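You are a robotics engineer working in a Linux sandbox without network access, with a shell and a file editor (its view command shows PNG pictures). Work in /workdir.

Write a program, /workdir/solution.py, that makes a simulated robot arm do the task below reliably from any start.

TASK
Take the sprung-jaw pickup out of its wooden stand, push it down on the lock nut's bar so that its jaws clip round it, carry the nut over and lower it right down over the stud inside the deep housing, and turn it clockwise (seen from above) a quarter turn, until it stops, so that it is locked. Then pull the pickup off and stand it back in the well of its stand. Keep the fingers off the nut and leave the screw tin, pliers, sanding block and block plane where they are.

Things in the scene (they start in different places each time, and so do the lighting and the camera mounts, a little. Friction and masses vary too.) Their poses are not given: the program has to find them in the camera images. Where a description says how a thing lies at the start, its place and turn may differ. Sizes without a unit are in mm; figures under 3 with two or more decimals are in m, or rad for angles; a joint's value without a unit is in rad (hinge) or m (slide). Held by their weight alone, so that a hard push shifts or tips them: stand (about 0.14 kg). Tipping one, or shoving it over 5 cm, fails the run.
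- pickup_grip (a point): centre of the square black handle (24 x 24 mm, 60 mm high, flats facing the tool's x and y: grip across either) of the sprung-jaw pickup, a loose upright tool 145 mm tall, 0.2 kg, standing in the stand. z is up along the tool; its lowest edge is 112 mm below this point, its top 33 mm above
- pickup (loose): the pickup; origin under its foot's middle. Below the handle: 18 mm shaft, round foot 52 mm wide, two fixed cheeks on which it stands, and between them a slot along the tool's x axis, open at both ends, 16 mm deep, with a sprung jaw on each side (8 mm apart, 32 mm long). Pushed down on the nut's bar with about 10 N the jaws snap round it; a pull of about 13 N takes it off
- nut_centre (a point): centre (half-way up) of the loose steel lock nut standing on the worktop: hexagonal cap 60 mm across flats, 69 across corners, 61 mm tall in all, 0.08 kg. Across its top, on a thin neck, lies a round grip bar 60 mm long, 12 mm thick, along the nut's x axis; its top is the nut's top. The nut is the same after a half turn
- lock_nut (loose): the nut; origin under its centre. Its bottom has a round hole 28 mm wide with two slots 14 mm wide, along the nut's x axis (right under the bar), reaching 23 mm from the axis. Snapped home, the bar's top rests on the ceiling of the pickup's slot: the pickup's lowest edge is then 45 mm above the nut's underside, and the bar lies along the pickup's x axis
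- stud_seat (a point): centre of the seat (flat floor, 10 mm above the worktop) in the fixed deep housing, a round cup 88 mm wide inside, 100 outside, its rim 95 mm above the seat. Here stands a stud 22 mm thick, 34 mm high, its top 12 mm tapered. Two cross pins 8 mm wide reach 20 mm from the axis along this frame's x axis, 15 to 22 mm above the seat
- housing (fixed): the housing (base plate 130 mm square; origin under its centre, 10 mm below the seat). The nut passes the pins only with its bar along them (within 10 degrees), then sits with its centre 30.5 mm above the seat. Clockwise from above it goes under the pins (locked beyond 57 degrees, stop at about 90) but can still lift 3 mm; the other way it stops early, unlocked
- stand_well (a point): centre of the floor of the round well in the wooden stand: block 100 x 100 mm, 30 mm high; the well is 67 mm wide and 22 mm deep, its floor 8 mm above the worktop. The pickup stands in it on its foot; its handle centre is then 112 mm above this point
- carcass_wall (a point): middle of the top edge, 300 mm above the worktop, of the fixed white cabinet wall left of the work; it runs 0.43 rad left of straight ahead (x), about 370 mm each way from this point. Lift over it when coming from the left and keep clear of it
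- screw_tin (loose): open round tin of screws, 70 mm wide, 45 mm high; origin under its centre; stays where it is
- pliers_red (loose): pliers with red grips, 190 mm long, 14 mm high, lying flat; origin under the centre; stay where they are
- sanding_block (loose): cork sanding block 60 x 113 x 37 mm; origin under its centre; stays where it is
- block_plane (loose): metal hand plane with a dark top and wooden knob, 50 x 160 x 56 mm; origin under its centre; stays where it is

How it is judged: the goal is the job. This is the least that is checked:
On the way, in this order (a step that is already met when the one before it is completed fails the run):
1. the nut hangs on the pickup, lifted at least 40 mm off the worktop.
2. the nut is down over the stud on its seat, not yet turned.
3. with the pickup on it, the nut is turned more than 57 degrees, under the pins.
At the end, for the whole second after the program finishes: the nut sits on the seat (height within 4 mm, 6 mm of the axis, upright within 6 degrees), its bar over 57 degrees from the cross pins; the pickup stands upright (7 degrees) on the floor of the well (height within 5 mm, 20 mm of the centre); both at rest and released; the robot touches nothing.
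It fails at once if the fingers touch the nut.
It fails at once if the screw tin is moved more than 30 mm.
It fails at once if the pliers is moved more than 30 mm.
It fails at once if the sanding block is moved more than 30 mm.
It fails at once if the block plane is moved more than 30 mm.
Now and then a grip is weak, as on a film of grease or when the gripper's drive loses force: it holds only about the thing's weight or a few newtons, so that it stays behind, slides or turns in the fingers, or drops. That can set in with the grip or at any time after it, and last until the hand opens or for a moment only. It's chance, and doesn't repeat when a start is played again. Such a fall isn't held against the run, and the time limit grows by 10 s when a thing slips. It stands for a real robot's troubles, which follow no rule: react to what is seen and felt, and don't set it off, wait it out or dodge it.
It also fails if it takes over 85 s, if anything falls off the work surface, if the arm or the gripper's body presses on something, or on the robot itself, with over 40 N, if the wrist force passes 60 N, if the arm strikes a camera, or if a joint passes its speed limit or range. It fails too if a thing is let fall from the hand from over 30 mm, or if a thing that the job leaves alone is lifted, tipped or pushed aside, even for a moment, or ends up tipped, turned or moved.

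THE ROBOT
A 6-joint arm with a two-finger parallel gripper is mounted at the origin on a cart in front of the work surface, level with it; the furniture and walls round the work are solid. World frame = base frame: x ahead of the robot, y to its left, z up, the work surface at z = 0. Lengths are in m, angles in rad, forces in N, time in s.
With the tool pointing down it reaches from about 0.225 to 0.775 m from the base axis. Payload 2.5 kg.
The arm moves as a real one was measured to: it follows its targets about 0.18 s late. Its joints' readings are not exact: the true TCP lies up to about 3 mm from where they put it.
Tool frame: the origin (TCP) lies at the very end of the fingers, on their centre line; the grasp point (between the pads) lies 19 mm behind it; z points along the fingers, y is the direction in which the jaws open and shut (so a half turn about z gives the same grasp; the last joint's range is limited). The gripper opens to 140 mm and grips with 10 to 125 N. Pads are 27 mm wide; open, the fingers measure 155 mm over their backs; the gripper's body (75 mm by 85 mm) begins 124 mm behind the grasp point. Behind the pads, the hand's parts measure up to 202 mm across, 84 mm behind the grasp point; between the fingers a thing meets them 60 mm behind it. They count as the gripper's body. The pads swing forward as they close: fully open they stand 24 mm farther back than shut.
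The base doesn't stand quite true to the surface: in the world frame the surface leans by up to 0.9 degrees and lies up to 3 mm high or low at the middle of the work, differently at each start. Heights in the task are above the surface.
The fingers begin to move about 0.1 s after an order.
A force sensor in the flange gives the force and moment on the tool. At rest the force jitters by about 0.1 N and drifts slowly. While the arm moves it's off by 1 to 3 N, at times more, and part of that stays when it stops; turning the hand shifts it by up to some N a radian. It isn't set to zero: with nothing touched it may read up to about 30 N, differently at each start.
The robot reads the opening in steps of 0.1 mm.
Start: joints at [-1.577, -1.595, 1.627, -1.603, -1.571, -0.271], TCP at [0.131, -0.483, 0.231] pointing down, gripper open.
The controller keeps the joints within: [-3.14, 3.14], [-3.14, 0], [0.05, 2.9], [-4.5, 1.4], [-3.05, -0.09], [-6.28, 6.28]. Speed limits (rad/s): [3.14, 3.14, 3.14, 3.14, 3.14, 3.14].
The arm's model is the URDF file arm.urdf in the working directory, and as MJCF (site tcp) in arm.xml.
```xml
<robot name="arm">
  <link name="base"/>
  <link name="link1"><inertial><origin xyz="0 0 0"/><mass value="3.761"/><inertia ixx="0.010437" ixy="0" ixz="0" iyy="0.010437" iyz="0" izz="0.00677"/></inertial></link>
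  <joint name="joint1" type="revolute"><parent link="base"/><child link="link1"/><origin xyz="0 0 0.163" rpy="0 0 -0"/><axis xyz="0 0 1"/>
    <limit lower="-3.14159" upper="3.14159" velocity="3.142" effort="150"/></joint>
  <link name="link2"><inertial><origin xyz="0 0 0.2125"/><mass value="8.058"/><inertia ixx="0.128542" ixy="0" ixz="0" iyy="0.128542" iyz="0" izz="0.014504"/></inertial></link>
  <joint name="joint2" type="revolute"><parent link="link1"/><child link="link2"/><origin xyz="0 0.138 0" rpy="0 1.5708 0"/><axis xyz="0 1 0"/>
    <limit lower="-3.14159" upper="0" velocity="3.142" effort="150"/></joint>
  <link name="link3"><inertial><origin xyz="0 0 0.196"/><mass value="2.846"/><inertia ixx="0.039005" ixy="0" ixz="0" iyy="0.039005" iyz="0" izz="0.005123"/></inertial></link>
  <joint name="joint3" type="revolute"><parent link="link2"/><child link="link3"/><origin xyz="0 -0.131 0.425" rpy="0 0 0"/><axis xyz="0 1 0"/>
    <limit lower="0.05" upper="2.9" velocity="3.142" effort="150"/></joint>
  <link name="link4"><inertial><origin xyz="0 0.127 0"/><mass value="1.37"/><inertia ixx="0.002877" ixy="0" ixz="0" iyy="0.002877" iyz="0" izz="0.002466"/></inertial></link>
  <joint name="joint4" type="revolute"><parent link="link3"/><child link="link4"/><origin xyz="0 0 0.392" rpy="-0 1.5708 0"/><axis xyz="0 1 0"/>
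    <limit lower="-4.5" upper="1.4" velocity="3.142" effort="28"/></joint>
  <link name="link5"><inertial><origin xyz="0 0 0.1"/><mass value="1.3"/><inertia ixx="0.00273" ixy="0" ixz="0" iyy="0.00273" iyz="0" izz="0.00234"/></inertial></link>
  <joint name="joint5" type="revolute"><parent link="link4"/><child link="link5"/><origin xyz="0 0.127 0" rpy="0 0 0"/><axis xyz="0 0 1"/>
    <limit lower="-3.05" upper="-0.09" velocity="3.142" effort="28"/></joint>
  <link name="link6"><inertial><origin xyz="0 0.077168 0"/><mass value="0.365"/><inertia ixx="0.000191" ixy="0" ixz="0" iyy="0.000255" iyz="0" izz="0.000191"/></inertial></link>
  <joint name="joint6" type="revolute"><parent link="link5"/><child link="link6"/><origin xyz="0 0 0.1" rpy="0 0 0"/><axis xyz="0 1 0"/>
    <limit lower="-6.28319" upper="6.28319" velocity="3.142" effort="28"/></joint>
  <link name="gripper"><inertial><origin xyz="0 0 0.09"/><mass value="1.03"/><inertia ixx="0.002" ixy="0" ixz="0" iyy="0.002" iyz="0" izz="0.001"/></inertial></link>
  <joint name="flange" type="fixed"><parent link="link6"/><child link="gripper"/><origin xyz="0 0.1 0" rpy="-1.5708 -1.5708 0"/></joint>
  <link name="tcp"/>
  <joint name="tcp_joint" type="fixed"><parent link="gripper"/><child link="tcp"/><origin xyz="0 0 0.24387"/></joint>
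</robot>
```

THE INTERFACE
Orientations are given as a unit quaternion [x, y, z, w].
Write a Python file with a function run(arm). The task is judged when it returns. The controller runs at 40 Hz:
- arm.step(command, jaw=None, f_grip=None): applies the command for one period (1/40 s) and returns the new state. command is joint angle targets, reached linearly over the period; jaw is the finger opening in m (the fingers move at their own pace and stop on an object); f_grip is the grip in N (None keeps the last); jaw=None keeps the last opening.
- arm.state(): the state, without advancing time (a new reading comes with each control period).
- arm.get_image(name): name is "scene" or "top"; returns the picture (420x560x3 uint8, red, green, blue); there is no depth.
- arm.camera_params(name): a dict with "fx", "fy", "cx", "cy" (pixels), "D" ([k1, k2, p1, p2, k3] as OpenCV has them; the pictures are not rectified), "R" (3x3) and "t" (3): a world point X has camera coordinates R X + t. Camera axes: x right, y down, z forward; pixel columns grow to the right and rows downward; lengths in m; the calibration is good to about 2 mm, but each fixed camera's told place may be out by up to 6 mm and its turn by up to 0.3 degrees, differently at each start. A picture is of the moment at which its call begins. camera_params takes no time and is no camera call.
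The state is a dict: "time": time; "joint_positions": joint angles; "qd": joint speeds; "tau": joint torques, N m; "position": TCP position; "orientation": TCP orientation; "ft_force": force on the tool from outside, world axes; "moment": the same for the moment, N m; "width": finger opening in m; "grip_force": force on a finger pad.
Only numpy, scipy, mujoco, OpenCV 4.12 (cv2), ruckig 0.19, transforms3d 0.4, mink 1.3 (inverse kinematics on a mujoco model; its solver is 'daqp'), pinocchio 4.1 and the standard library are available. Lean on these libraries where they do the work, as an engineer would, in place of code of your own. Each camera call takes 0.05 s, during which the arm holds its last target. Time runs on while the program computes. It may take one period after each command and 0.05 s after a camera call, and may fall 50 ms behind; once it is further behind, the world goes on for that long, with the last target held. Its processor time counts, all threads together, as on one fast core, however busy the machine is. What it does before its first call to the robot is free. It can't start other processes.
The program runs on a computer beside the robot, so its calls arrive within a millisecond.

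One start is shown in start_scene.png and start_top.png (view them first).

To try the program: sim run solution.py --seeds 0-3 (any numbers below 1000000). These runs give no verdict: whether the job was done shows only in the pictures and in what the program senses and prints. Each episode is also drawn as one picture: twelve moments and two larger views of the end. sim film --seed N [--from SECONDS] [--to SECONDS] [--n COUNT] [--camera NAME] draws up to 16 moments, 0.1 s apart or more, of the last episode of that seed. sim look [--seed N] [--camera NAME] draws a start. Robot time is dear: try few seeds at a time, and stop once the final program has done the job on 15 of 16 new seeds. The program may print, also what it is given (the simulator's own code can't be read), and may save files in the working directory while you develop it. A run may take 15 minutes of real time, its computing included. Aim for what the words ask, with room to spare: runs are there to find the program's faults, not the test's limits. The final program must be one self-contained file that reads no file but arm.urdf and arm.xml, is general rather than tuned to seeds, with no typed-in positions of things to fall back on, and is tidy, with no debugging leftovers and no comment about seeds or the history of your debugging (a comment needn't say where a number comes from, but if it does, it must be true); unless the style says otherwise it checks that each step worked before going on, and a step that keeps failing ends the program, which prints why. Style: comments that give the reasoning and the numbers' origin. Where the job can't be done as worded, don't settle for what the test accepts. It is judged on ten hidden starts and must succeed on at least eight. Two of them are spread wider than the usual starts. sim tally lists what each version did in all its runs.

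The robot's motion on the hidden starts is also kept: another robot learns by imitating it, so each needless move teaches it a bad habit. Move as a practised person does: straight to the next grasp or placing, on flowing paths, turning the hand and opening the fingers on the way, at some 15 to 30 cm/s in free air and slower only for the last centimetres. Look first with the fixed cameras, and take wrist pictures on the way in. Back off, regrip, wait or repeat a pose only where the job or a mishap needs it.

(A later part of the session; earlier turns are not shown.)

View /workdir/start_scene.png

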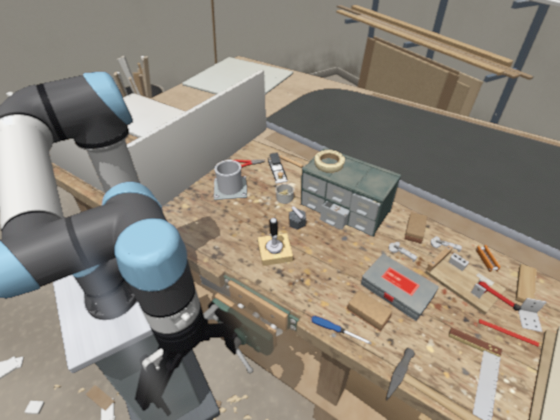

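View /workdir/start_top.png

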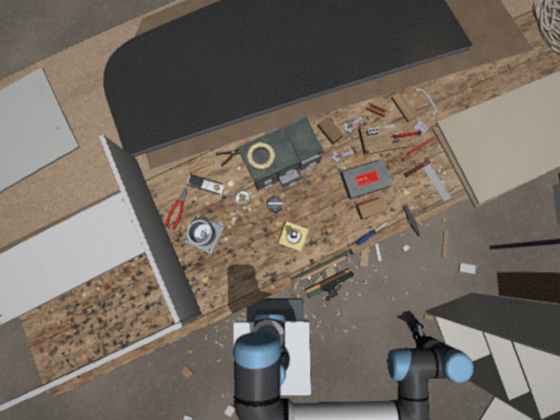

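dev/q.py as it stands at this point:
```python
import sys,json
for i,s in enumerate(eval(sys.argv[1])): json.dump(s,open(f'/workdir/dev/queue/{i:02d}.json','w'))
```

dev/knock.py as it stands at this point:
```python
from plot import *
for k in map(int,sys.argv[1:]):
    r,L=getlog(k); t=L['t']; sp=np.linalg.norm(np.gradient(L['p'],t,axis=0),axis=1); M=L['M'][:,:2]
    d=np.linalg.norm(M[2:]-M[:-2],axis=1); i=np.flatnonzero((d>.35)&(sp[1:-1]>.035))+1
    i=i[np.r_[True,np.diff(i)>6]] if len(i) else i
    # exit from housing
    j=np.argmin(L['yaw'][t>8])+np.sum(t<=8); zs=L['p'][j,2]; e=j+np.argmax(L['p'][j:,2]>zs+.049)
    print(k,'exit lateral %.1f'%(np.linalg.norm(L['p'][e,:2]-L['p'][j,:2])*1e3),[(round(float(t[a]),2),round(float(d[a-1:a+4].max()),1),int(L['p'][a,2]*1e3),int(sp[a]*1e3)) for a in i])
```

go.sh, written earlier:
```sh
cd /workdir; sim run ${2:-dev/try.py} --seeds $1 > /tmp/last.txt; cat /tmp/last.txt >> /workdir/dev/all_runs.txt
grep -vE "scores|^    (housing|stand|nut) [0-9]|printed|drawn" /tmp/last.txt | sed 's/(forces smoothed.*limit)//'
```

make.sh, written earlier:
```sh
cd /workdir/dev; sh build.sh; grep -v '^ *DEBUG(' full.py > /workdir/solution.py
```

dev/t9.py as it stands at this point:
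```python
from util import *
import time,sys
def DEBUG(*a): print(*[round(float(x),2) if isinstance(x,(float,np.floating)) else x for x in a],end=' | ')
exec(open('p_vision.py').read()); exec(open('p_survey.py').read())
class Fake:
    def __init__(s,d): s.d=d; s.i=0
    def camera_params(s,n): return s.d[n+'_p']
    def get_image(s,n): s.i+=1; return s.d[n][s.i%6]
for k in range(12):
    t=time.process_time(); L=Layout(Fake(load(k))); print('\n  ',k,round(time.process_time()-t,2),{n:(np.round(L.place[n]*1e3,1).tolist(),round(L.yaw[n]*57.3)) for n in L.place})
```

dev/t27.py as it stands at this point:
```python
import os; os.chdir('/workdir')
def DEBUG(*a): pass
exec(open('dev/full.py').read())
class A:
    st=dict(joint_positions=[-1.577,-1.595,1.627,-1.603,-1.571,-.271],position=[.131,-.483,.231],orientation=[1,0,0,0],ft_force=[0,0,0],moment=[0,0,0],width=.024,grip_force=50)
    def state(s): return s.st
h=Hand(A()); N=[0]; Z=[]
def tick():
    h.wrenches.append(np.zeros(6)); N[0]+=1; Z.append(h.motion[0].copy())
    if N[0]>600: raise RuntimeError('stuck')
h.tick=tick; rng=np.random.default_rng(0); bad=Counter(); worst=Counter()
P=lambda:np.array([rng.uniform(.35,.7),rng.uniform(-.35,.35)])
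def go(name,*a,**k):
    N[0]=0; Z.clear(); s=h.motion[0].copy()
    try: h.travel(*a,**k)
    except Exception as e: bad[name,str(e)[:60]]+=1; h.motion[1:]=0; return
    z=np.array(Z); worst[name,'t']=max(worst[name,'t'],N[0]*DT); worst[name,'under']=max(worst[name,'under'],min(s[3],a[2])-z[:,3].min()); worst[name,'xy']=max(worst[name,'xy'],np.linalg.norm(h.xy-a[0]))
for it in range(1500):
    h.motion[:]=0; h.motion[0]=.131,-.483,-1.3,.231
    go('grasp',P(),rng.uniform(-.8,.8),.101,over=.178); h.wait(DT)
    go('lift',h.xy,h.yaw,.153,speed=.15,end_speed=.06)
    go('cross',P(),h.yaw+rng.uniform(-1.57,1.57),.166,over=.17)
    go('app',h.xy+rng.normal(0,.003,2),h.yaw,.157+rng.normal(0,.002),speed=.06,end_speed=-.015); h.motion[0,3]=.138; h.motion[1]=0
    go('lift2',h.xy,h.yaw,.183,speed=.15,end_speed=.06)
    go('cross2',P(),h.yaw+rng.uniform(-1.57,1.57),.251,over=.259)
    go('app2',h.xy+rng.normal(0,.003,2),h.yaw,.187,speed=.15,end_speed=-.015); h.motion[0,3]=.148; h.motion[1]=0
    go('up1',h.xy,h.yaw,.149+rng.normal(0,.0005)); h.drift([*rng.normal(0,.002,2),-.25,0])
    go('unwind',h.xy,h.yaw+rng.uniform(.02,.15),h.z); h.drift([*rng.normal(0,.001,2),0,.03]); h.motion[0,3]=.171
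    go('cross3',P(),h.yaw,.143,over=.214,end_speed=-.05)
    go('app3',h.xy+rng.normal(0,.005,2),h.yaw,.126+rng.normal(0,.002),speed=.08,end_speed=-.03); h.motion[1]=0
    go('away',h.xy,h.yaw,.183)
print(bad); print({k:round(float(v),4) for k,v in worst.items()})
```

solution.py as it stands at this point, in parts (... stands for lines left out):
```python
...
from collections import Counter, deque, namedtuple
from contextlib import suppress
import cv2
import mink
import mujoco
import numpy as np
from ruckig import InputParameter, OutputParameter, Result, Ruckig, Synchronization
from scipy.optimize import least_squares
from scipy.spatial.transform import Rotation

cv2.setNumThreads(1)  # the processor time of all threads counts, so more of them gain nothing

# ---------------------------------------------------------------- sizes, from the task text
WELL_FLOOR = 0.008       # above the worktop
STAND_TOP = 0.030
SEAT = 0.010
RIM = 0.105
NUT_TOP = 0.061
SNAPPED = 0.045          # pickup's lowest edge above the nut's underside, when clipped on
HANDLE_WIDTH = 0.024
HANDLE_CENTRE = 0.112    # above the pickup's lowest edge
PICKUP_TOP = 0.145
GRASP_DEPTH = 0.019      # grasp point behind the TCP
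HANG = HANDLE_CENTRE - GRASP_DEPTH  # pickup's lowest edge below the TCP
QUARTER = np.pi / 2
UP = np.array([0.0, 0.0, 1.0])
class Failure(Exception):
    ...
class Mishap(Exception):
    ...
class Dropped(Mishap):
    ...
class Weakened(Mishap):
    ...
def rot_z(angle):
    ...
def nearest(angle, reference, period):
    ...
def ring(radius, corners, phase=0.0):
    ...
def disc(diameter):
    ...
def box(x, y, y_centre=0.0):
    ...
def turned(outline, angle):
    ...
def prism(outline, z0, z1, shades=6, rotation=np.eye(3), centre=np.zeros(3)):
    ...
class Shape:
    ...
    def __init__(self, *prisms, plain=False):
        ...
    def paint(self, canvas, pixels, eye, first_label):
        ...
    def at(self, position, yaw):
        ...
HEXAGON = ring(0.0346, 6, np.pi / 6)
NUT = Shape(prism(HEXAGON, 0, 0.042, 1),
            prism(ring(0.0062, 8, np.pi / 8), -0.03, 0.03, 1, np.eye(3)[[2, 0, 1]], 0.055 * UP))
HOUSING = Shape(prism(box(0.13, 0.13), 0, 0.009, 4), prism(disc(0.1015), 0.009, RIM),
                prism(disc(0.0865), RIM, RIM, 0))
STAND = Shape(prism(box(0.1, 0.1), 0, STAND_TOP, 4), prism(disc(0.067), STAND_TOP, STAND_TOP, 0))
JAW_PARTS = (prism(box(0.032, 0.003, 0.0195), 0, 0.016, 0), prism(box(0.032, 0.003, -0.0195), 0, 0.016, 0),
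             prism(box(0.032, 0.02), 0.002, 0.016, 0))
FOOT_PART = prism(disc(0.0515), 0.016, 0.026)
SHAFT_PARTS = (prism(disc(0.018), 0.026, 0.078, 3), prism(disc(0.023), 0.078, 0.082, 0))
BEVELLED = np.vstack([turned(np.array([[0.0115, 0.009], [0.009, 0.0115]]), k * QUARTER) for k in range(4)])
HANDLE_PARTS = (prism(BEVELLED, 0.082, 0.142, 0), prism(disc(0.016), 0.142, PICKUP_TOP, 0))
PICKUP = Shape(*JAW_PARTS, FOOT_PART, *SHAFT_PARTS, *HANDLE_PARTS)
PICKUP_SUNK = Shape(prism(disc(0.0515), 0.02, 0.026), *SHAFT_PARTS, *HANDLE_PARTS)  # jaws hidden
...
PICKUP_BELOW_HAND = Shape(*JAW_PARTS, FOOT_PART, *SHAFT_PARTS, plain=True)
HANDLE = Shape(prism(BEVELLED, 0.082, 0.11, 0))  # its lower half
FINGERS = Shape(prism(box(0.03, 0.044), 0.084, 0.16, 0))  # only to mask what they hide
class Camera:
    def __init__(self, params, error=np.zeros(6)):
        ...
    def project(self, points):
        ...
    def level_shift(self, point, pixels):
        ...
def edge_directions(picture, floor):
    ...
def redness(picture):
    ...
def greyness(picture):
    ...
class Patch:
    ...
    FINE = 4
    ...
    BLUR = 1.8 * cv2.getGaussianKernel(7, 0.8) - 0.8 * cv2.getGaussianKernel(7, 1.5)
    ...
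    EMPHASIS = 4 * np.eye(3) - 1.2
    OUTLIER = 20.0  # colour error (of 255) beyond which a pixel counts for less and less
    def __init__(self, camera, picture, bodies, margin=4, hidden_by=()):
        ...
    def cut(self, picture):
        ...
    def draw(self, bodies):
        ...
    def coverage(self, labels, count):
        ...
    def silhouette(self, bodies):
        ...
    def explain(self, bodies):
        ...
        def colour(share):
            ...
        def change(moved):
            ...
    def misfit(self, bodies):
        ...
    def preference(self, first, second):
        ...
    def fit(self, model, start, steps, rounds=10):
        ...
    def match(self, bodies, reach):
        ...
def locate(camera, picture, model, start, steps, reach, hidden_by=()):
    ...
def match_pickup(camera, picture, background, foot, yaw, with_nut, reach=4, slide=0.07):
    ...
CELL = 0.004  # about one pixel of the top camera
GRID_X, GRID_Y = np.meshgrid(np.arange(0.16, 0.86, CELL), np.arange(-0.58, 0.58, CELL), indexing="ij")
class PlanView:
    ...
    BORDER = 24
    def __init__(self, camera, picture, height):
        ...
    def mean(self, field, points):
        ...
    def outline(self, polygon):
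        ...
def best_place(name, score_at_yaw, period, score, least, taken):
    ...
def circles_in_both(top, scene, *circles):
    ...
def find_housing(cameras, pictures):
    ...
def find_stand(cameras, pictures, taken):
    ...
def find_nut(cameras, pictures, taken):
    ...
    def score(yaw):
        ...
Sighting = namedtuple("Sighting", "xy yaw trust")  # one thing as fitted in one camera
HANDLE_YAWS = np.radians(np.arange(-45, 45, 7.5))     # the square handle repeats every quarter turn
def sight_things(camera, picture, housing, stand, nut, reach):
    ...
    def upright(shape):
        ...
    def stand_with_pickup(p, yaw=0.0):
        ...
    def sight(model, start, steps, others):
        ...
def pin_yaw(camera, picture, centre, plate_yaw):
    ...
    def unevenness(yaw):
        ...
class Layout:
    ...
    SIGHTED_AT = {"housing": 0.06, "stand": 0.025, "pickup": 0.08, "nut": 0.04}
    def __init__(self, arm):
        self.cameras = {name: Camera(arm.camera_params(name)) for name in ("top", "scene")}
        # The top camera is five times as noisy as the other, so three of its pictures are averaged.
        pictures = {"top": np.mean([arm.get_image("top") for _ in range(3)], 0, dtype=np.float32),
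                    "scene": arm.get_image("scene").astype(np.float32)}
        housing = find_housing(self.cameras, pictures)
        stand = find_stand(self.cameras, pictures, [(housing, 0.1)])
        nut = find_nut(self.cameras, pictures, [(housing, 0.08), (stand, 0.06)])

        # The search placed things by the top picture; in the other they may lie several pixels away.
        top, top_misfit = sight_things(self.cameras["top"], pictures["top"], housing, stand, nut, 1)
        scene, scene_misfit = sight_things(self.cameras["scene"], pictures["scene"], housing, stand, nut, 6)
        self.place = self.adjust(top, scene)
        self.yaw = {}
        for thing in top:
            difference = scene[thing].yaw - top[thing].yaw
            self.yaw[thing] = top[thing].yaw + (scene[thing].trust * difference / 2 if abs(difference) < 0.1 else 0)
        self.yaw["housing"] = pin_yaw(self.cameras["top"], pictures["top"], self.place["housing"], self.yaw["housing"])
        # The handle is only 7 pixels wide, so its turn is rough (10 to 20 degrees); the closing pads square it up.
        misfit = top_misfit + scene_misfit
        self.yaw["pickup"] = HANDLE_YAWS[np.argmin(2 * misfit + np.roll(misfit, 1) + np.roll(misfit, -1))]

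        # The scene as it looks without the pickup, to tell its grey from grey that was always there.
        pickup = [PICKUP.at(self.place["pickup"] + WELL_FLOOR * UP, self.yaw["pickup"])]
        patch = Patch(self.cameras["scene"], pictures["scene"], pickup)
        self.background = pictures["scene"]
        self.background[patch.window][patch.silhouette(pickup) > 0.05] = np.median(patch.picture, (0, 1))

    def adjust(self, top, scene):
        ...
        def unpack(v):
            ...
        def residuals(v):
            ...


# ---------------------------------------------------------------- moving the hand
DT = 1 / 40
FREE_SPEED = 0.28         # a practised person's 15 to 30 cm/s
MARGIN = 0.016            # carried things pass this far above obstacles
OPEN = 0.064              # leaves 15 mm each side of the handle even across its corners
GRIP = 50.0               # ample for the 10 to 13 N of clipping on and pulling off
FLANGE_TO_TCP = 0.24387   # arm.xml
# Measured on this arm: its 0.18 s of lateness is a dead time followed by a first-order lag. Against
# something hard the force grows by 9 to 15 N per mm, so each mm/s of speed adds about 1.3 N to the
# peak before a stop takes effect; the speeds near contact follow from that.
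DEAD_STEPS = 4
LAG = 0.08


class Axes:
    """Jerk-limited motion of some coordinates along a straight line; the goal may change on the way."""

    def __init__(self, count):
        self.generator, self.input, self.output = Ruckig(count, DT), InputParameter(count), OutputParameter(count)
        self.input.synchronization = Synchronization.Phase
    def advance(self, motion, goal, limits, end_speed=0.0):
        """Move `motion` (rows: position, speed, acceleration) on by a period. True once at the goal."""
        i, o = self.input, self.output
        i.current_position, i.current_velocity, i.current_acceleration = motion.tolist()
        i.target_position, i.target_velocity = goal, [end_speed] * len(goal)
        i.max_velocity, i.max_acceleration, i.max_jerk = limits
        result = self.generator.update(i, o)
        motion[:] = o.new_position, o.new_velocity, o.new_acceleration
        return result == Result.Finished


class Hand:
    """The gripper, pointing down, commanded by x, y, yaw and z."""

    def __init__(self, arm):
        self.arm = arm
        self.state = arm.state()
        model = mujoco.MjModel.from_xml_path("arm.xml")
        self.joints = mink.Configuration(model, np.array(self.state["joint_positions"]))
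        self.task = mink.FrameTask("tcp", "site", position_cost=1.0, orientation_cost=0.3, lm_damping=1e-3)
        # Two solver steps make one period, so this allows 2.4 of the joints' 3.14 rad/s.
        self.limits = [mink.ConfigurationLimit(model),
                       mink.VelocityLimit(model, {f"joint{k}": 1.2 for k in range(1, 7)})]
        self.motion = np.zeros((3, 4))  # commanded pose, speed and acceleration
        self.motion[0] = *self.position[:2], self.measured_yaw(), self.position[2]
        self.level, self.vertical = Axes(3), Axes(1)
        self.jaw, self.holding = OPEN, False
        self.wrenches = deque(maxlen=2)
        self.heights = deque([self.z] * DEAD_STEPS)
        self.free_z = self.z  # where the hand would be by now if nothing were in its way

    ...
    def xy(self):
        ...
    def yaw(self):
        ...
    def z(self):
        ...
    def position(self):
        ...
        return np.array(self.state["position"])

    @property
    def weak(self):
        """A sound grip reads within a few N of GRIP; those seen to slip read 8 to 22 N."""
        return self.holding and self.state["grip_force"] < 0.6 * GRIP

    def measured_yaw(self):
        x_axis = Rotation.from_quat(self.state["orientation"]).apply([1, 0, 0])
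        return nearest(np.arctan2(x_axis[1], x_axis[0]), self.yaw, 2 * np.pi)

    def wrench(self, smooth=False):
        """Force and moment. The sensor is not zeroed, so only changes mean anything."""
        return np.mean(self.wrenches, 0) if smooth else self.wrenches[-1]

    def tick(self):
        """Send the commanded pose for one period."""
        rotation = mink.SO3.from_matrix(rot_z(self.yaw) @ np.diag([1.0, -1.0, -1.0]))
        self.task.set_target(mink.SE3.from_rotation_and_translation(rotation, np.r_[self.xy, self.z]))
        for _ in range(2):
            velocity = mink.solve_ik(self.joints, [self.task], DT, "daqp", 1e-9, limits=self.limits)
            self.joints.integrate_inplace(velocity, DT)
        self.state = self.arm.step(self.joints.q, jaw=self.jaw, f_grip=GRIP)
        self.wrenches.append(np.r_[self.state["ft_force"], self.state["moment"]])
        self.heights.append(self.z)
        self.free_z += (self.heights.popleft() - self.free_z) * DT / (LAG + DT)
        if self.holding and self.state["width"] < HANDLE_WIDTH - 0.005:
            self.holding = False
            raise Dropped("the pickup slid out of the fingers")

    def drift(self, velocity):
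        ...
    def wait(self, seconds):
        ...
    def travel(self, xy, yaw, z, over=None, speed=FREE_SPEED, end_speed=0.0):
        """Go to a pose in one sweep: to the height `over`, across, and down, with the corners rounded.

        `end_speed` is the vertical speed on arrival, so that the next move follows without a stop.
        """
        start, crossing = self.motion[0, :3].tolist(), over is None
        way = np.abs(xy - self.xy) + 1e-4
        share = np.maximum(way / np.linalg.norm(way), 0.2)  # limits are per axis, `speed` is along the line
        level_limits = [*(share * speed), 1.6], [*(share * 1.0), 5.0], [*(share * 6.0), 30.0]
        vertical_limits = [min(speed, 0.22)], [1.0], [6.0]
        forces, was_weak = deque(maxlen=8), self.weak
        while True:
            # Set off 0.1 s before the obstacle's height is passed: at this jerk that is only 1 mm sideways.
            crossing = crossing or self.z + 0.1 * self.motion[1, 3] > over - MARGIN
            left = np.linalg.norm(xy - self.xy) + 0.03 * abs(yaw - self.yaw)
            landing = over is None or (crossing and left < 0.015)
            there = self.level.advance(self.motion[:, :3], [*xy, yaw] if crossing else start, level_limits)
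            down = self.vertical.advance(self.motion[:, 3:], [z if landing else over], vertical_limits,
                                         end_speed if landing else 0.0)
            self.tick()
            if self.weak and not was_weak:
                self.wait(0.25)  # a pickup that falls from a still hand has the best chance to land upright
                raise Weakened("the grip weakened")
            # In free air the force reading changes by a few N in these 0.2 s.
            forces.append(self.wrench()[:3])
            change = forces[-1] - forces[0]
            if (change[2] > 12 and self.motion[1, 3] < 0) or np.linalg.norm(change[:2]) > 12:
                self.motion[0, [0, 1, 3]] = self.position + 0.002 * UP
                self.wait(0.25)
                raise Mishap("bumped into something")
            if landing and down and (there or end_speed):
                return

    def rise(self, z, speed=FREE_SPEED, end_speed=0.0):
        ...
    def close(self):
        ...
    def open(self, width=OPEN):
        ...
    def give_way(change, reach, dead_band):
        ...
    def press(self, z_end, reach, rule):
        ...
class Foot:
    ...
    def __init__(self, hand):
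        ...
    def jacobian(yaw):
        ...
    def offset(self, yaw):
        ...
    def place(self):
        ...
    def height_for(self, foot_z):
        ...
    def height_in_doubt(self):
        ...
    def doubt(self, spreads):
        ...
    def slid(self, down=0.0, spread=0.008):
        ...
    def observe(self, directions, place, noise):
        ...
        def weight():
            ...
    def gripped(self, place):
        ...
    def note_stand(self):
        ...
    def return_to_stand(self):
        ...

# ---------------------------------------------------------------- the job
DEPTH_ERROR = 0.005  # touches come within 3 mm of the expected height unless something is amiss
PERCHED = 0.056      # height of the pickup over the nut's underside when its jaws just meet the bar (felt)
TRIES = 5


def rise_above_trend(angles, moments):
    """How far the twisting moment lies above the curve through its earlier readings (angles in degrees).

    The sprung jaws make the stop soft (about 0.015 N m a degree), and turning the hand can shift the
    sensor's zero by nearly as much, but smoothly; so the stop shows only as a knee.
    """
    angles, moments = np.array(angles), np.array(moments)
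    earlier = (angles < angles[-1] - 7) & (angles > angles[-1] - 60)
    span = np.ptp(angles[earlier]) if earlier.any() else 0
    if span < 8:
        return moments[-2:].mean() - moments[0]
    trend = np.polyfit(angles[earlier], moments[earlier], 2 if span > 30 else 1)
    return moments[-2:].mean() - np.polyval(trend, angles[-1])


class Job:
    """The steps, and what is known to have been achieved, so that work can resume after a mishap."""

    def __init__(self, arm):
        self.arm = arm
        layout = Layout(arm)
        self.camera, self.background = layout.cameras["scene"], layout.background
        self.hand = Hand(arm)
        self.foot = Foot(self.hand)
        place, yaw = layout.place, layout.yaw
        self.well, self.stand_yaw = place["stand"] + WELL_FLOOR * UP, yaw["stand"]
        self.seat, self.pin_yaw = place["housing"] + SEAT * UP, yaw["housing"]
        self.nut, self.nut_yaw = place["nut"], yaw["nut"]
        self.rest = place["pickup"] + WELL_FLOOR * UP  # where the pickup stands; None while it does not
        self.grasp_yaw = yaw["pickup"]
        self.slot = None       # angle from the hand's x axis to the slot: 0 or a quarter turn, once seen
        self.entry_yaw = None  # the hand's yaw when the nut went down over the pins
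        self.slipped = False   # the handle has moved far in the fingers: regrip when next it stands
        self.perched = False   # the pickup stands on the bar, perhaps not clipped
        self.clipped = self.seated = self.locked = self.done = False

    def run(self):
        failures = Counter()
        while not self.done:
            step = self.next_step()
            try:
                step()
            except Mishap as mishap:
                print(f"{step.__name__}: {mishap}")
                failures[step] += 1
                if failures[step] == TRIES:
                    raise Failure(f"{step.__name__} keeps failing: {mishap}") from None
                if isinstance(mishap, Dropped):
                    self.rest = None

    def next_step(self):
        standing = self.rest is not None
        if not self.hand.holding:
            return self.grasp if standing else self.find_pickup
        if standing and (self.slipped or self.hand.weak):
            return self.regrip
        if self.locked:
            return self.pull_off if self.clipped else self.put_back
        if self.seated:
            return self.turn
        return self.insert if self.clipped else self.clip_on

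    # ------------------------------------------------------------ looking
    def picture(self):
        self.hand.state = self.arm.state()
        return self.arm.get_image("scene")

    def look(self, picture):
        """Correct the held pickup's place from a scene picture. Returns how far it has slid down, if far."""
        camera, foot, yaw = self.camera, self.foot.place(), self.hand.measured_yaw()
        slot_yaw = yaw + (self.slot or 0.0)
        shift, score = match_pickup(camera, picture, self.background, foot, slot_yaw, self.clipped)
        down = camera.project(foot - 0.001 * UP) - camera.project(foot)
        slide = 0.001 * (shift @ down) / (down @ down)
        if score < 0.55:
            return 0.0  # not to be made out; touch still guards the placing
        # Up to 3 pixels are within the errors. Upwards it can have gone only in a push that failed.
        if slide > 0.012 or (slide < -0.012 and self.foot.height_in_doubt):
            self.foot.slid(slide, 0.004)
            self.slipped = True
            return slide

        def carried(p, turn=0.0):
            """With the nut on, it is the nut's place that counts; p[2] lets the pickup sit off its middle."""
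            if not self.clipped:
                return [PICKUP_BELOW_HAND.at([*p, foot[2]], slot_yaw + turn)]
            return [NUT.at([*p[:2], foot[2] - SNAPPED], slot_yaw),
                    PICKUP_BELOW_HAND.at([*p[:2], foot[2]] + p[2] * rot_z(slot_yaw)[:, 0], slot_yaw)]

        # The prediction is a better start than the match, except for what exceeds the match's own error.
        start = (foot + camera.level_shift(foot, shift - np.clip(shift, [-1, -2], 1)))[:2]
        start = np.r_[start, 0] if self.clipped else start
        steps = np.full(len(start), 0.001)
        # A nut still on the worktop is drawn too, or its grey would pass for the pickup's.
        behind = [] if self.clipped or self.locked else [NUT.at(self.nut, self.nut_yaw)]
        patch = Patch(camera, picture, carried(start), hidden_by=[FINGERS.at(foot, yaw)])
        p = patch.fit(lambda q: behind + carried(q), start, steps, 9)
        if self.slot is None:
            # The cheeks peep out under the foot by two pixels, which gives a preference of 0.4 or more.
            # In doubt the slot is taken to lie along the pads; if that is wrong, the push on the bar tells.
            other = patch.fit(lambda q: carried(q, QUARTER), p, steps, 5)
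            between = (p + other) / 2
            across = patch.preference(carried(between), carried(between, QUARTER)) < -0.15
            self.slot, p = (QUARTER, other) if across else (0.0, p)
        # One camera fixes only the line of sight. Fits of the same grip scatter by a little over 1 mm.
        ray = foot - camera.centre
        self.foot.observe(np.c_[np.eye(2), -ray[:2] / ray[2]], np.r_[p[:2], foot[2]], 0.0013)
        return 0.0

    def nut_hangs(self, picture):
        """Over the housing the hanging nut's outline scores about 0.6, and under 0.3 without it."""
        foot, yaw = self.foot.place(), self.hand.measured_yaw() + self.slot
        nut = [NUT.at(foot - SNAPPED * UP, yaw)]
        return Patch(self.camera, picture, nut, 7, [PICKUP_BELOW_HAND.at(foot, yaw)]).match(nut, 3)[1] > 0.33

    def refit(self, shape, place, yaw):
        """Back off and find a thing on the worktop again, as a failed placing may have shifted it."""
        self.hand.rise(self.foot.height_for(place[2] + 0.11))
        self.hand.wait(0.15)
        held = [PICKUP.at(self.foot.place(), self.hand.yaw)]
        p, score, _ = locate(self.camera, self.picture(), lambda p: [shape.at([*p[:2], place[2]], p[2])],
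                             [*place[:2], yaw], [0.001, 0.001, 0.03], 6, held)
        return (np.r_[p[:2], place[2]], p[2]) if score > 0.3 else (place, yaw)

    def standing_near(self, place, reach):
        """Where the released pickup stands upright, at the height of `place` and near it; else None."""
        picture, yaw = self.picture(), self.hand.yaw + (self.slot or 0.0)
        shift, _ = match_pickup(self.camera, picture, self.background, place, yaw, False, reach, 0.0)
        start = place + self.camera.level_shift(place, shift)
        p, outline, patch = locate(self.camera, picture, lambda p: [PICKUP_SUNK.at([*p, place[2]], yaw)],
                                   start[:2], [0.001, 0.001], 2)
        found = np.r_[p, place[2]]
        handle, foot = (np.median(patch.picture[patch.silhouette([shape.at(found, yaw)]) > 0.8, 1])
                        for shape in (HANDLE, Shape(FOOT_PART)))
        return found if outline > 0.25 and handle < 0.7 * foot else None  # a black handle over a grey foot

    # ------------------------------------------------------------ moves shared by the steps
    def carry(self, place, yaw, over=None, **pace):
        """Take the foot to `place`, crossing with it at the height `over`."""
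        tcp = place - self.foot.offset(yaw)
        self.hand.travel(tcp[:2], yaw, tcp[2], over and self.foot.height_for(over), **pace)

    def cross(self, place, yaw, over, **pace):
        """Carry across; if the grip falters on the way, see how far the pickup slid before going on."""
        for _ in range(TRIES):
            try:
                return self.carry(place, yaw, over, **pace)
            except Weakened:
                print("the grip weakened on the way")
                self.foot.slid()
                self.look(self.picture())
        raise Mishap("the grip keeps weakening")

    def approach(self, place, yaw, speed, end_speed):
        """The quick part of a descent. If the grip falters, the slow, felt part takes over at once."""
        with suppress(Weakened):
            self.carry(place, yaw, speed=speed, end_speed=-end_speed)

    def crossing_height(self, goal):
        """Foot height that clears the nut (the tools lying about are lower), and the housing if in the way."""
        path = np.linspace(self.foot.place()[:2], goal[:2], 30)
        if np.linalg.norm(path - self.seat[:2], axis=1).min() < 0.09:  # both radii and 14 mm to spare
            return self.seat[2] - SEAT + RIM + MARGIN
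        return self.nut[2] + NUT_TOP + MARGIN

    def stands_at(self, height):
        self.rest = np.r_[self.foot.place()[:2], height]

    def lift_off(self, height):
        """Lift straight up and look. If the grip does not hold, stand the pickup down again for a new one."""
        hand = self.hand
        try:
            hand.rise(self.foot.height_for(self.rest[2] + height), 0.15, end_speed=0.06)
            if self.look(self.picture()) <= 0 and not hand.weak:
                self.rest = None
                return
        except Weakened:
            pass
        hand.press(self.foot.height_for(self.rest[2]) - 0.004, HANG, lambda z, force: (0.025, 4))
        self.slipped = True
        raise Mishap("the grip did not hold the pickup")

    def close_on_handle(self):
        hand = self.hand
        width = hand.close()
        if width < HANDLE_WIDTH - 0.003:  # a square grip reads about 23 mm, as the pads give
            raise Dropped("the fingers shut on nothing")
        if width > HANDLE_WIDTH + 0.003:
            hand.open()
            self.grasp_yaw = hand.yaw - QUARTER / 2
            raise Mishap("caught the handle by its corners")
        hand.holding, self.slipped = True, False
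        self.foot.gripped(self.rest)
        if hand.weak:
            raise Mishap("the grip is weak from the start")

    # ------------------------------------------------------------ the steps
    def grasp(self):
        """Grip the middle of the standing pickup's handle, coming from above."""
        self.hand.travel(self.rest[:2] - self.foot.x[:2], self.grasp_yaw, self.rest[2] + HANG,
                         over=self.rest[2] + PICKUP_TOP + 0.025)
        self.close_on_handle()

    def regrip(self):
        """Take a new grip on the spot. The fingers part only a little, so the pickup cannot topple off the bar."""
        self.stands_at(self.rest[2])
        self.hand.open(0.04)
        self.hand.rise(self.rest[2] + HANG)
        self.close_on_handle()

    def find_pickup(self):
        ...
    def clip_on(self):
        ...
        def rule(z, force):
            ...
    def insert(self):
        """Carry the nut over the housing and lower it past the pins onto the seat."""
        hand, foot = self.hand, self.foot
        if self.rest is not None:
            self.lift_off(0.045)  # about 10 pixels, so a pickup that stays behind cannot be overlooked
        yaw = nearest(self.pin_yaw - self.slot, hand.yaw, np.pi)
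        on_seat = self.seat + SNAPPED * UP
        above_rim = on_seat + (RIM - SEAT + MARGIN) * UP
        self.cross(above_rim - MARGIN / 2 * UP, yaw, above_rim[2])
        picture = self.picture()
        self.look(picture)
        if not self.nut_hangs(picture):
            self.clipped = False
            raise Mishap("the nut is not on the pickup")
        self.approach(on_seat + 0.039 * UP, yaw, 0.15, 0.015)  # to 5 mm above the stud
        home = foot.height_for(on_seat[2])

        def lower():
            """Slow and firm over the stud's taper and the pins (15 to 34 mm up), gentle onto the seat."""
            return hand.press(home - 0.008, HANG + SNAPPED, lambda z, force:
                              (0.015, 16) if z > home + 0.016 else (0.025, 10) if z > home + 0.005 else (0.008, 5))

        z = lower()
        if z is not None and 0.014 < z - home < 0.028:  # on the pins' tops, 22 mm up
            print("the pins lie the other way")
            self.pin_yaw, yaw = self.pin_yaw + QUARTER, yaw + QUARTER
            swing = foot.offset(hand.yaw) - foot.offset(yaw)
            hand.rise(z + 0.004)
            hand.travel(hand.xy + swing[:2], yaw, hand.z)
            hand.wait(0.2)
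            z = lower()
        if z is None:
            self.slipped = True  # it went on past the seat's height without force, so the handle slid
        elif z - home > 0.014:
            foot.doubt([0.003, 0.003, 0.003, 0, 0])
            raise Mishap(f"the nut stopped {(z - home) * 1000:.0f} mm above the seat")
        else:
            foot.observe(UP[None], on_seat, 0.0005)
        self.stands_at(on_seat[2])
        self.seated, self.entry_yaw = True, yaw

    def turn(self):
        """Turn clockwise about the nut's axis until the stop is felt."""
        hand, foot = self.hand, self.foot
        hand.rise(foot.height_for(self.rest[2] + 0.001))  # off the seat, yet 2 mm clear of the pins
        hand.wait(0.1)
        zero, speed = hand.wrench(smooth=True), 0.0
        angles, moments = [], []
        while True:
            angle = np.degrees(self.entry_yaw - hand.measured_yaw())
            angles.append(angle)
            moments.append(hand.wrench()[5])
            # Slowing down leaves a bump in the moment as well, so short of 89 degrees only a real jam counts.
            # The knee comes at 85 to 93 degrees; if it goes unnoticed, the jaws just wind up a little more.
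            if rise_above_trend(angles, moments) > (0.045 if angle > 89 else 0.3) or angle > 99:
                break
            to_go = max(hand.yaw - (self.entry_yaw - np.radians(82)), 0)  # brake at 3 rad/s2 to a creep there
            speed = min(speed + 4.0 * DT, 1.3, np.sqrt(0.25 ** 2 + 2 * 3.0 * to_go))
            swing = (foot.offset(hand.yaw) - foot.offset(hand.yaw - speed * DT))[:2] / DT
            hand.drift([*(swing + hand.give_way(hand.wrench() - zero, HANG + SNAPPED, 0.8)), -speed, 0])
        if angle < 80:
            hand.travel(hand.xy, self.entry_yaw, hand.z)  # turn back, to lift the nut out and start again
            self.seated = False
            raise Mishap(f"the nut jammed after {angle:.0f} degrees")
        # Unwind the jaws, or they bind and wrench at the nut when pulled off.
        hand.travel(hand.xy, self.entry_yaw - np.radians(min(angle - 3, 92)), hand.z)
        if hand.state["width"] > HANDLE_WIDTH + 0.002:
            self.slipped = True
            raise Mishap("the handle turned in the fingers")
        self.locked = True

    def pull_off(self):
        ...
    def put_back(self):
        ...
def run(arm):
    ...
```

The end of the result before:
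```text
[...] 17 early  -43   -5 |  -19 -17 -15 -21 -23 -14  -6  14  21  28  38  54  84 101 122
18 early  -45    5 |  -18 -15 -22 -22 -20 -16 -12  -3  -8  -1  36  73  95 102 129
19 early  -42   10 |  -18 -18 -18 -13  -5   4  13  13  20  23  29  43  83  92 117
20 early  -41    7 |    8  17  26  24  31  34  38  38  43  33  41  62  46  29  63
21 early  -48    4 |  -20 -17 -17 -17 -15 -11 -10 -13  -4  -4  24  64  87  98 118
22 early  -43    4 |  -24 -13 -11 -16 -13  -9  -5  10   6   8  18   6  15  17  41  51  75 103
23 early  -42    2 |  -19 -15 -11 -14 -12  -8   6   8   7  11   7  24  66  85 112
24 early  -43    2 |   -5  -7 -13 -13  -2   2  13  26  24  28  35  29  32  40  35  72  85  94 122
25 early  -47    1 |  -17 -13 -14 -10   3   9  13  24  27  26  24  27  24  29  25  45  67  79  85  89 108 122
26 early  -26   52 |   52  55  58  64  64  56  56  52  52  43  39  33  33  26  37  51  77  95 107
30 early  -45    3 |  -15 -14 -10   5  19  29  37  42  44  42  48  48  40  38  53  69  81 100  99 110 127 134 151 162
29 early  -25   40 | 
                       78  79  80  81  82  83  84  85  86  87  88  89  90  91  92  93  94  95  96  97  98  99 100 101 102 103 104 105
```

```bash
cd /workdir/dev && export OPENBLAS_NUM_THREADS=1 && python3 - <<'E'
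def sub(f,a,b):
    s=open(f).read(); assert s.count(a)==1,(f,a,s.count(a)); open(f,'w').write(s.replace(a,b))
def between(f,a,b,new):
    s=open(f).read(); assert s.count(a)==1,a; i=s.index(a); j=s.index(b,i); open(f,'w').write(s[:i]+new+s[j:])
H='p_hand.py'; J='p_job.py'; V='p_vision.py'; S='p_survey.py'
# Ruckig: no residue at the goal
between(H,"        result = self.generator.update(i, o)","\n\nclass Hand",'''        if self.generator.update(i, o) == Result.Finished:
            motion[0], motion[1], motion[2] = goal, end_speed, 0  # exactly: Ruckig fails on rounding residue
            return True
        motion[:] = o.new_position, o.new_velocity, o.new_acceleration
        return False
''')
# twist and skew
sub(H,'''LAG = 0.08
''','''LAG = 0.08
WRIST_INERTIA = 0.21      # kg m2 about the last joint, fitted to its torque while the hand turned freely
''')
sub(H,'''        self.wrenches = deque(maxlen=2)
''','''        self.recent = deque(maxlen=4)  # the last states
''')
sub(H,'''        self.wrenches.append(np.r_[self.state["ft_force"], self.state["moment"]])
''','''        self.recent.append(self.state)
''')
between(H,"    def measured_yaw(self):","    def measured_yaw(self):",'''    @property
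    def skew(self):
        """How far the handle is turned between the pads, either way. Measured by closing on it at known angles."""
        return np.radians(np.interp(self.state["width"], [0.0229, 0.0247, 0.0264, 0.0296, 0.0306], [0, 10, 15, 30, 40]))

''')
between(H,"        return np.mean(self.wrenches, 0) if smooth","    def tick(self):",'''        readings = [np.r_[state["ft_force"], state["moment"]] for state in self.recent]
        return np.mean(readings[-2:], 0) if smooth else readings[-1]

    def twist(self):
        """The moment that resists a clockwise turn: the last joint's torque, less what accelerates the wrist.

        The flange sensor is no use here: its zero shifts with the turn by up to 0.03 N m a degree.
        """
        torque, speed = (np.array([state[key][5] for state in self.recent]) for key in ("tau", "qd"))
        return np.mean((torque[1:] + torque[:-1]) / 2 - WRIST_INERTIA * np.diff(speed) / DT)

''')
sub(H,'''"""A sound grip reads within a few N of GRIP; those seen to slip read 8 to 22 N."""''','''"""A sound grip reads within a few N of GRIP; the weak ones that were seen read 5 to 22 N."""''')
between(J,"def rise_above_trend","class Job:","")
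between(J,"        angles, moments = [], []","            to_go =",'''        while True:
            angle = np.degrees(self.entry_yaw - hand.measured_yaw())
            # Measured: rubbing takes up to 0.06 N m. The stop comes at 86 to 93 degrees, and the sprung jaws
            # make it soft, 0.07 N m being 2 degrees into it. Before it, only a real jam counts.
            if hand.twist() > (0.07 if angle > 85 else 0.15) or angle > 99:
                break
''')
sub(J,"np.radians(min(angle - 3, 92))","np.radians(angle - 2)")
sub(J,'''        if hand.state["width"] > HANDLE_WIDTH + 0.002:
            self.slipped''','''        if hand.skew > np.radians(8):
            self.slipped''')
between(J,"    def close_on_handle(self):","    # ------------------------------------------------------------ the steps",'''    def close_on_handle(self):
        """Usually the closing pads square the handle up. If friction locks it askew, the hand turns to suit."""
        hand = self.hand
        if hand.close() < HANDLE_WIDTH - 0.003:  # a square grip reads about 23 mm, as the pads give
            raise Dropped("the fingers shut on nothing")
        DEBUG('  width', hand.state["width"] * 1e3, hand.state["grip_force"])
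        hand.holding = True
        # The width tells the angle but not its sense, so the sense towards straight ahead is tried first.
        for yaw in sorted([hand.yaw - hand.skew, hand.yaw + hand.skew], key=abs):
            if hand.weak or hand.skew < SQUARE:
                break
            print(f"the handle sits {np.degrees(hand.skew):.0f} degrees askew")
            hand.open(AJAR)
            hand.travel(hand.xy, yaw, hand.z)
            hand.close()
            hand.holding = True
        self.foot.gripped(self.rest)
        self.slipped = hand.weak or hand.skew >= SQUARE
        if self.slipped:
            raise Mishap("the grip is weak" if hand.weak else "the handle stays askew")

''')
sub(J,"        self.hand.open(0.04)\n","        self.hand.open(AJAR)\n")
sub(H,'''GRIP = 50.0 ''','''AJAR = 0.04               # the handle (32 mm across its corners) is free but cannot topple
GRIP = 50.0 ''')
sub(J,'''TRIES = 5
''','''SQUARE = 0.07        # 4 degrees of skew in the grip leave most of the 10 that the pins allow
TRIES = 5
''')
sub(J,'''        """Take a new grip on the spot. The fingers part only a little, so the pickup cannot topple off the bar."""''','''        """Take a new grip on the spot, at the middle of the handle."""''')
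# looks
sub(J,'''        # A nut still on the worktop is drawn too, or its grey would pass for the pickup's.
        behind = [] if self.clipped or self.locked else [NUT.at(self.nut, self.nut_yaw)]
''','''        # The housing and a nut still on the worktop are drawn too, or their grey would pass for the pickup's.
        behind = [HOUSING.at(self.seat - SEAT * UP, self.pin_yaw)]
        if not (self.clipped or self.locked):
            behind.append(NUT.at(self.nut, self.nut_yaw))
''')
sub(J,'''        # One camera fixes only the line of sight. Fits of the same grip scatter by a little over 1 mm.
''','''        # One camera fixes only the line of sight. Fits scatter by 1 to 1.5 mm, more where the match is poor.
''')
sub(J,"np.r_[p[:2], foot[2]], 0.0013)","np.r_[p[:2], foot[2]], 0.0015 * max(1.2 / score, 1))")
# insertion
between(J,"        home = foot.height_for(on_seat[2])\n\n        def lower():","    def turn(self):",'''        aim = hand.xy
        height = self.lower()
        if on_pins(height):
            height = self.feel_past_pins(aim)
        DEBUG('  seat', height and height * 1e3, 'moved', np.round((hand.xy - aim) * 1e3, 1))
        if height is None:
            self.slipped = True  # it went on past the seat's height without force, so the handle slid
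        elif height > PINS_TOP - 0.008:
            foot.doubt([0.003, 0.003, 0.003, 0, 0])
            raise Mishap(f"the nut stopped {height * 1000:.0f} mm above the seat")
        else:
            foot.observe(UP[None], on_seat, 0.0005)
        self.stands_at(on_seat[2])
        self.seated, self.entry_yaw = True, hand.yaw

    def lower(self):
        """Feel the way down the stud. Returns how far above the seat the nut stopped; None if it never did."""
        home = self.foot.height_for(self.seat[2] + SNAPPED)

        def rule(z, force):
            """Slow and firm over the stud's taper and the pins (15 to 34 mm up), gentle onto the seat."""
            return (0.015, 16) if z > home + 0.016 else (0.025, 10) if z > home + 0.005 else (0.008, 5)

        z = self.hand.press(home - 0.008, HANG + SNAPPED, rule)
        return z and z - home

    def feel_past_pins(self, aim):
        """The nut, aimed at `aim`, stands on the pins. Try to either side, then the other axis.

        The stud centres the nut only to 3 mm, which is all the room the slots have beside the pins.
        """
        hand, foot = self.hand, self.foot
        print("the nut caught on the pins")
        # The height just felt also corrects the looks, which mistake height for distance.
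        foot.observe(UP[None], self.seat + (SNAPPED + PINS_TOP) * UP, 0.001)
        yaw, across = hand.yaw, rot_z(self.pin_yaw)[:, 1]
        hint = hand.xy + (self.seat - foot.offset(yaw))[:2] - 2 * aim  # the stud's push and that correction
        side = 0.0025 * across * np.copysign(1, hint @ across[:2])
        for shift, turn in ((side, 0), (-side, 0), (0, QUARTER)):
            hand.rise(hand.z + 0.004)
            hand.travel((self.seat + shift - foot.offset(yaw + turn))[:2], yaw + turn, hand.z)
            hand.wait(0.2)
            height = self.lower()
            if not on_pins(height):
                self.pin_yaw += turn
                break
        return height

''')
sub(J,'''class Job:''','''def on_pins(height):
    """Whether the nut, stopped at `height` above the seat, stands on the pins rather than the seat or the stud."""
    return height is not None and -0.008 < height - PINS_TOP < 0.006


class Job:''')
sub(V,'''RIM = 0.105
''','''RIM = 0.105
PINS_TOP = 0.022         # above the seat
''')
sub(V,'''SEAT = 0.010
RIM = 0.105
PINS_TOP = 0.022         # above the seat
NUT_TOP = 0.061
''','''SEAT = 0.010
RIM = 0.105
NUT_TOP = 0.061
PINS_TOP = 0.022         # above the seat
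''')
sub(S,"so its turn is rough (10 to 20 degrees); the closing pads square it up.","so its turn is rough (10 to 20 degrees); the grip settles it.")
E
sh make.sh; awk 'length>120' ../solution.py; sed -i 's/    h.wrenches.append(np.zeros(6)); N/    h.recent.append(A.st); N/; s/; h.wait(DT)$//' t27.py; cat >> t27.py <<'E'
bad.clear()
for it in range(6000):
    h.motion[:]=0; h.motion[0]=*P(),rng.uniform(-2,2),rng.uniform(.1,.2)
    for k in range(4):
        m=rng.integers(7)
        if m==0: go('r',h.xy,h.yaw,h.z+rng.choice([0,1e-9,.001,.004,.05,-.01]))
        if m==1: go('y',h.xy,h.yaw+rng.choice([0,1e-9,rng.normal(0,.3),1.57]),h.z)
        if m==2: go('l',h.xy+rng.normal(0,.003,2)*rng.choice([1,1e-3,1e-9]),h.yaw+rng.choice([0,1.57,1e-16]),h.z)
        if m==3: go('c',P(),rng.uniform(-2,2),rng.uniform(.1,.2),over=.21,end_speed=rng.choice([0,-.05]))
        if m==4: h.drift([*rng.normal(0,.002,2)*rng.choice([0,1,1e-6]),-rng.choice([0,.25,1.3]),rng.choice([0,.03,-.015])])
        if m==5: go('e',h.xy,h.yaw,h.z+.045,speed=.15,end_speed=.06)
        if m==6: go('o',h.xy+rng.normal(0,.003,2)*rng.choice([0,1]),h.yaw,h.z+.08,over=h.z+.088)
print(bad)
E
python3 t27.py | cut -c1-900
```

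```text
Counter()
{('grasp', 't'): 4.525, ('grasp', 'under'): 0.0, ('grasp', 'xy'): 0.0, ('lift', 't'): 0.6, ('lift', 'under'): 0.0, ('lift', 'xy'): 0.0, ('cross', 't'): 3.125, ('cross', 'under'): 0.0, ('cross', 'xy'): 0.0, ('app', 't'): 0.425, ('app', 'under'): 0.0, ('app', 'xy'): 0.0017, ('lift2', 't'): 0.55, ('lift2', 'under'): 0.0, ('lift2', 'xy'): 0.0, ('cross2', 't'): 3.5, ('cross2', 'under'): 0.0, ('cross2', 'xy'): 0.0, ('app2', 't'): 0.725, ('app2', 'under'): 0.0, ('app2', 'xy'): 0.0, ('up1', 't'): 0.25, ('up1', 'under'): 0.0, ('up1', 'xy'): 0.0, ('unwind', 't'): 0.65, ('unwind', 'under'): 0.0, ('unwind', 'xy'): 0.0, ('cross3', 't'): 3.55, ('cross3', 'under'): 0.0, ('cross3', 'xy'): 0.0, ('app3', 't'): 0.4, ('app3', 'under'): 0.0, ('app3', 'xy'): 0.0046, ('away', 't'): 0.7, ('away', 'under'): 0.0, ('away', 'xy'): 0.0}
Counter({('l', '\n[ruckig] error in step 2 in dof: 1 for t sync: 0.000008 inp'): 1})
```

```bash
cd /workdir/dev && export OPENBLAS_NUM_THREADS=1 && python3 - <<'E'
def sub(f,a,b):
    s=open(f).read(); assert s.count(a)==1,(f,a,s.count(a)); open(f,'w').write(s.replace(a,b))
H='p_hand.py'; J='p_job.py'
sub(H,'''        if self.generator.update(i, o) == Result.Finished:
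            motion[0], motion[1], motion[2] = goal, end_speed, 0  # exactly: Ruckig fails on rounding residue
            return True
        motion[:] = o.new_position, o.new_velocity, o.new_acceleration
        return False
''','''        # Ruckig can fail on a move that is mere rounding residue, so none is left or passed to it.
        target = np.array([goal, i.target_velocity, np.zeros(len(goal))])
        there = np.abs(motion - target).max() < 1e-6 or self.generator.update(i, o) == Result.Finished
        motion[:] = target if there else (o.new_position, o.new_velocity, o.new_acceleration)
        return there
''')
sub(H,'''        return np.radians(np.interp(self.state["width"], [0.0229, 0.0247, 0.0264, 0.0296, 0.0306], [0, 10, 15, 30, 40]))''','''        return np.radians(np.interp(1000 * self.state["width"], [22.9, 24.7, 26.4, 29.6, 30.6], [0, 10, 15, 30, 40]))''')
sub(J,"other = patch.fit(lambda q: carried(q, QUARTER), p, steps, 5)","other = patch.fit(lambda q: behind + carried(q, QUARTER), p, steps, 5)")
E
sh make.sh; awk 'length>120' ../solution.py; python3 t27.py | cut -c1-200; sh go.sh 103; sh go.sh 101
```

```text
Counter()
{('grasp', 't'): 4.525, ('grasp', 'under'): 0.0, ('grasp', 'xy'): 0.0, ('lift', 't'): 0.6, ('lift', 'under'): 0.0, ('lift', 'xy'): 0.0, ('cross', 't'): 3.125, ('cross', 'under'): 0.0, ('cross', 'xy'):
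Counter()
seed 103: ran (26.53 s, 0.33 s of it while the program computed)
  peaks : {'wrist_N': 10.32, 'joint_speed': 0.54}
    adjust 10.9 0.5
    pins 0.338
    {'housing': ([599.3, 143.7, 0.1], 14), 'stand': ([559.4, -254.5, -1.5], 20), 'pickup': ([558.2, -254.1, -1.5], 0), 'nut': ([483.8, -80.6, -0.8], -39)}
    0.46 grasp
      width 26.492 48.597
    the handle sits 15 degrees askew
    the handle sits 30 degrees askew
    6.01 clip_on
      look [ 0 -1] 1.588 slide -4.9
      slot 0.368
        innovation [1.4 0.7] [] state [0.1 0.2 0.1 0.2 0. ]
      look [0 0] 1.438 slide 0.0
        innovation [-0.8  0.2] [] state [-0.2  0.4  0.   0.2 -0.1]
      snap -0.97 True 10.739
    10.01 insert
      look [-1  0] 1.32 slide -0.1
        innovation [-1.1 -0.5] [0.2] state [-1.2  0.1  0.9  0.8 -0.2]
      look [ 0 -1] 1.223 slide -4.4
        innovation [1.6 0.7] [1.1] state [-0.7  0.3  1.3  1.  -0.2]
      nut 0.639
      seat 0.504 moved [-0.1  0. ]
    15.83 turn
      turned 94.969
    19.11 pull_off
      pull 6.242
    19.86 put_back
      look [ 0 -1] 1.664 slide -4.7
        innovation [-1.2 -0.2] [] state [-0.6  0.3  0.   0.5 -0.1]
      well 0.316
      standing [-1.5 -1.6  0. ] 0.578 24.0 134.0
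    Done: the nut is locked and the pickup stands in its well
    log 31
1 run
seed 101: ran (23.7 s, 0.4 s of it while the program computed)
  peaks : {'wrist_N': 9.76, 'joint_speed': 0.41}
    adjust 4.9 0.9
    pins 0.352
    {'housing': ([581.0, 136.7, -0.9], -11), 'stand': ([572.8, -283.9, 0.7], 5), 'pickup': ([569.6, -282.0, 0.7], 8), 'nut': ([555.5, 13.6, -0.4], -38)}
    0.55 grasp
      width 23.088 48.621
    3.67 clip_on
      look [ 0 -1] 1.72 slide -5.0
      slot 0.747
        innovation [1.5 1.4] [] state [ 0.   0.9 -0.1  0.2  0. ]
      look [ 0 -1] 0.722 slide -4.8
        innovation [ 2.8 -1.9] [] state [ 0.4  0.1 -0.1  0.8  0.1]
      snap -0.684 True 10.476
    8.03 insert
      look [ 0 -1] 0.812 slide -4.8
        innovation [-2.3 -1. ] [2.5] state [-1.  -0.3  0.5  1.5  0.1]
      look [ 0 -1] 1.45 slide -4.4
        innovation [-2.8  0.6] [3.7] state [-2.   0.   0.4  1.2  0.1]
      nut 0.598
      seat 0.063 moved [-0.2  0.4]
    13.47 turn
      turned 87.796
    16.25 pull_off
      pull 6.367
    17.0 put_back
      look [ 0 -1] 1.718 slide -4.8
        innovation [-1.6 -0.7] [] state [-1.   1.  -0.2  1.1 -0.1]
      well 0.53
      standing [-0.8 -0.2  0. ] 0.603 24.0 174.0
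    Done: the nut is locked and the pickup stands in its well
    log 32
1 run
```

```bash
cd /workdir/dev && export OPENBLAS_NUM_THREADS=1 && python3 q.py "[dict(code='self.seat+=rot_z(self.pin_yaw)[:,1]*.004; self.pin_yaw+=.1'), dict(code='self.pin_yaw+=QUARTER')]" && sh go.sh 24-25; python3 knock.py 31 32 33 34
```

```text
seed 24: ran (34.11 s, 0.41 s of it while the program computed)
  peaks : {'wrist_N': 18.38, 'joint_speed': 0.51}
       [spec] {'code': 'self.pin_yaw+=QUARTER'}
    adjust 4.4 0.6
    pins 0.406
    {'housing': ([561.6, 276.5, 1.1], -33), 'stand': ([526.5, -212.0, -1.2], 0), 'pickup': ([523.3, -212.9, -1.2], 8), 'nut': ([499.8, -4.6, -0.2], -27)}
    0.61 grasp
      width 24.272 46.627
    the handle sits 8 degrees askew
    the handle sits 14 degrees askew
    grasp: the handle stays askew
    5.81 regrip
      width 23.828 46.897
    the handle sits 5 degrees askew
    7.26 clip_on
    clip_on: the grip did not hold the pickup
    8.46 regrip
      width 22.792 48.585
    9.21 clip_on
      look [ 0 -3] 1.477 slide -14.1
      slot 0.712
        innovation [4.1 6.2] [] state [-0.5  3.9  0.9  1.1  0.2]
      look [1 0] 1.398 slide 0.4
        innovation [ 1.7 -5.8] [] state [-1.7  1.3  0.2  3.5  0.3]
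      snap 1.291 True 11.936
    13.08 insert
      look [0 0] 1.246 slide 0.0
        innovation [-0.2 -3.2] [0.8] state [-2.   1.  -0.9  4.1  0.3]
      look [-1 -1] 1.269 slide -4.9
        innovation [-3.4  5.1] [7.2] state [-5.7  2.6 -0.4  6.3  0.5]
      nut 0.635
    the nut caught on the pins
      seat 1.818 moved [9.6 0.6]
    23.61 turn
      turned 90.314
    26.51 pull_off
      pull 6.25
    27.26 put_back
      look [-2 -2] 1.608 slide -9.0
        innovation [-2.4  5.9] [] state [-4.   4.7  0.9  5.4  0.2]
      well 0.865
      standing [-1.7  1.   0. ] 0.579 22.0 126.0
    Done: the nut is locked and the pickup stands in its well
    log 33
seed 25: ran (37.58 s, 0.5 s of it while the program computed)
  peaks : {'wrist_N': 19.67, 'joint_speed': 0.59}
       [spec] {'code': 'self.seat+=rot_z(self.pin_yaw)[:,1]*.004; self.pin_yaw+=.1'}
    adjust 6.9 1.0
    pins 0.603
    {'housing': ([518.4, -172.5, -0.7], 23), 'stand': ([524.4, 243.3, -0.1], -8), 'pickup': ([525.5, 246.1, -0.1], -23), 'nut': ([578.1, -22.1, -0.4], 53)}
    0.64 grasp
      width 22.94 48.529
    4.99 clip_on
    clip_on: the grip did not hold the pickup
    6.17 regrip
      width 22.94 48.673
    6.94 clip_on
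      look [-1  0] 1.498 slide -0.6
      slot 0.553
        innovation [-3.8 -4. ] [] state [-1.7 -3.4 -0.5 -0.5 -0.2]
      look [-1 -1] 1.509 slide -4.8
        innovation [-2.9 -0. ] [] state [-3.4 -3.6 -1.   0.1  0.1]
      snap -0.398 True 10.843
    11.14 insert
      look [-1 -1] 1.258 slide -4.8
        innovation [-1.6  1.5] [3.4] state [-4.4 -3.6 -0.6  0.6  0.2]
      look [ 0 -1] 1.374 slide -4.2
        innovation [-0.   2.7] [3.7] state [-4.4 -2.6 -0.2  0.5  0.2]
      nut 0.579
    the nut caught on the pins
      seat 23.186 moved [ 1.4 -0.2]
    insert: the nut stopped 23 mm above the seat
    20.09 insert
      look [ 0 -1] 1.349 slide -4.2
        innovation [-0.3  1.6] [2.2] state [-4.8 -1.4 -0.4  0.5  0.3]
      nut 0.592
    the nut caught on the pins
      seat 0.911 moved [ 0.7 -2.8]
    26.52 turn
      turned 98.91
    30.07 pull_off
      pull 5.918
    30.82 put_back
      look [-1 -1] 1.592 slide -5.4
        innovation [-1.4  1.5] [] state [-2.  -3.1 -0.4 -1.3 -0.3]
      well -0.203
      standing [-0.5 -3.1  0. ] 0.446 25.0 149.5
    Done: the nut is locked and the pickup stands in its well
    log 34
2 run
31 exit lateral 3.1 []
32 exit lateral 2.0 []
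33 exit lateral 0.1 []
34 exit lateral 3.1 []
```

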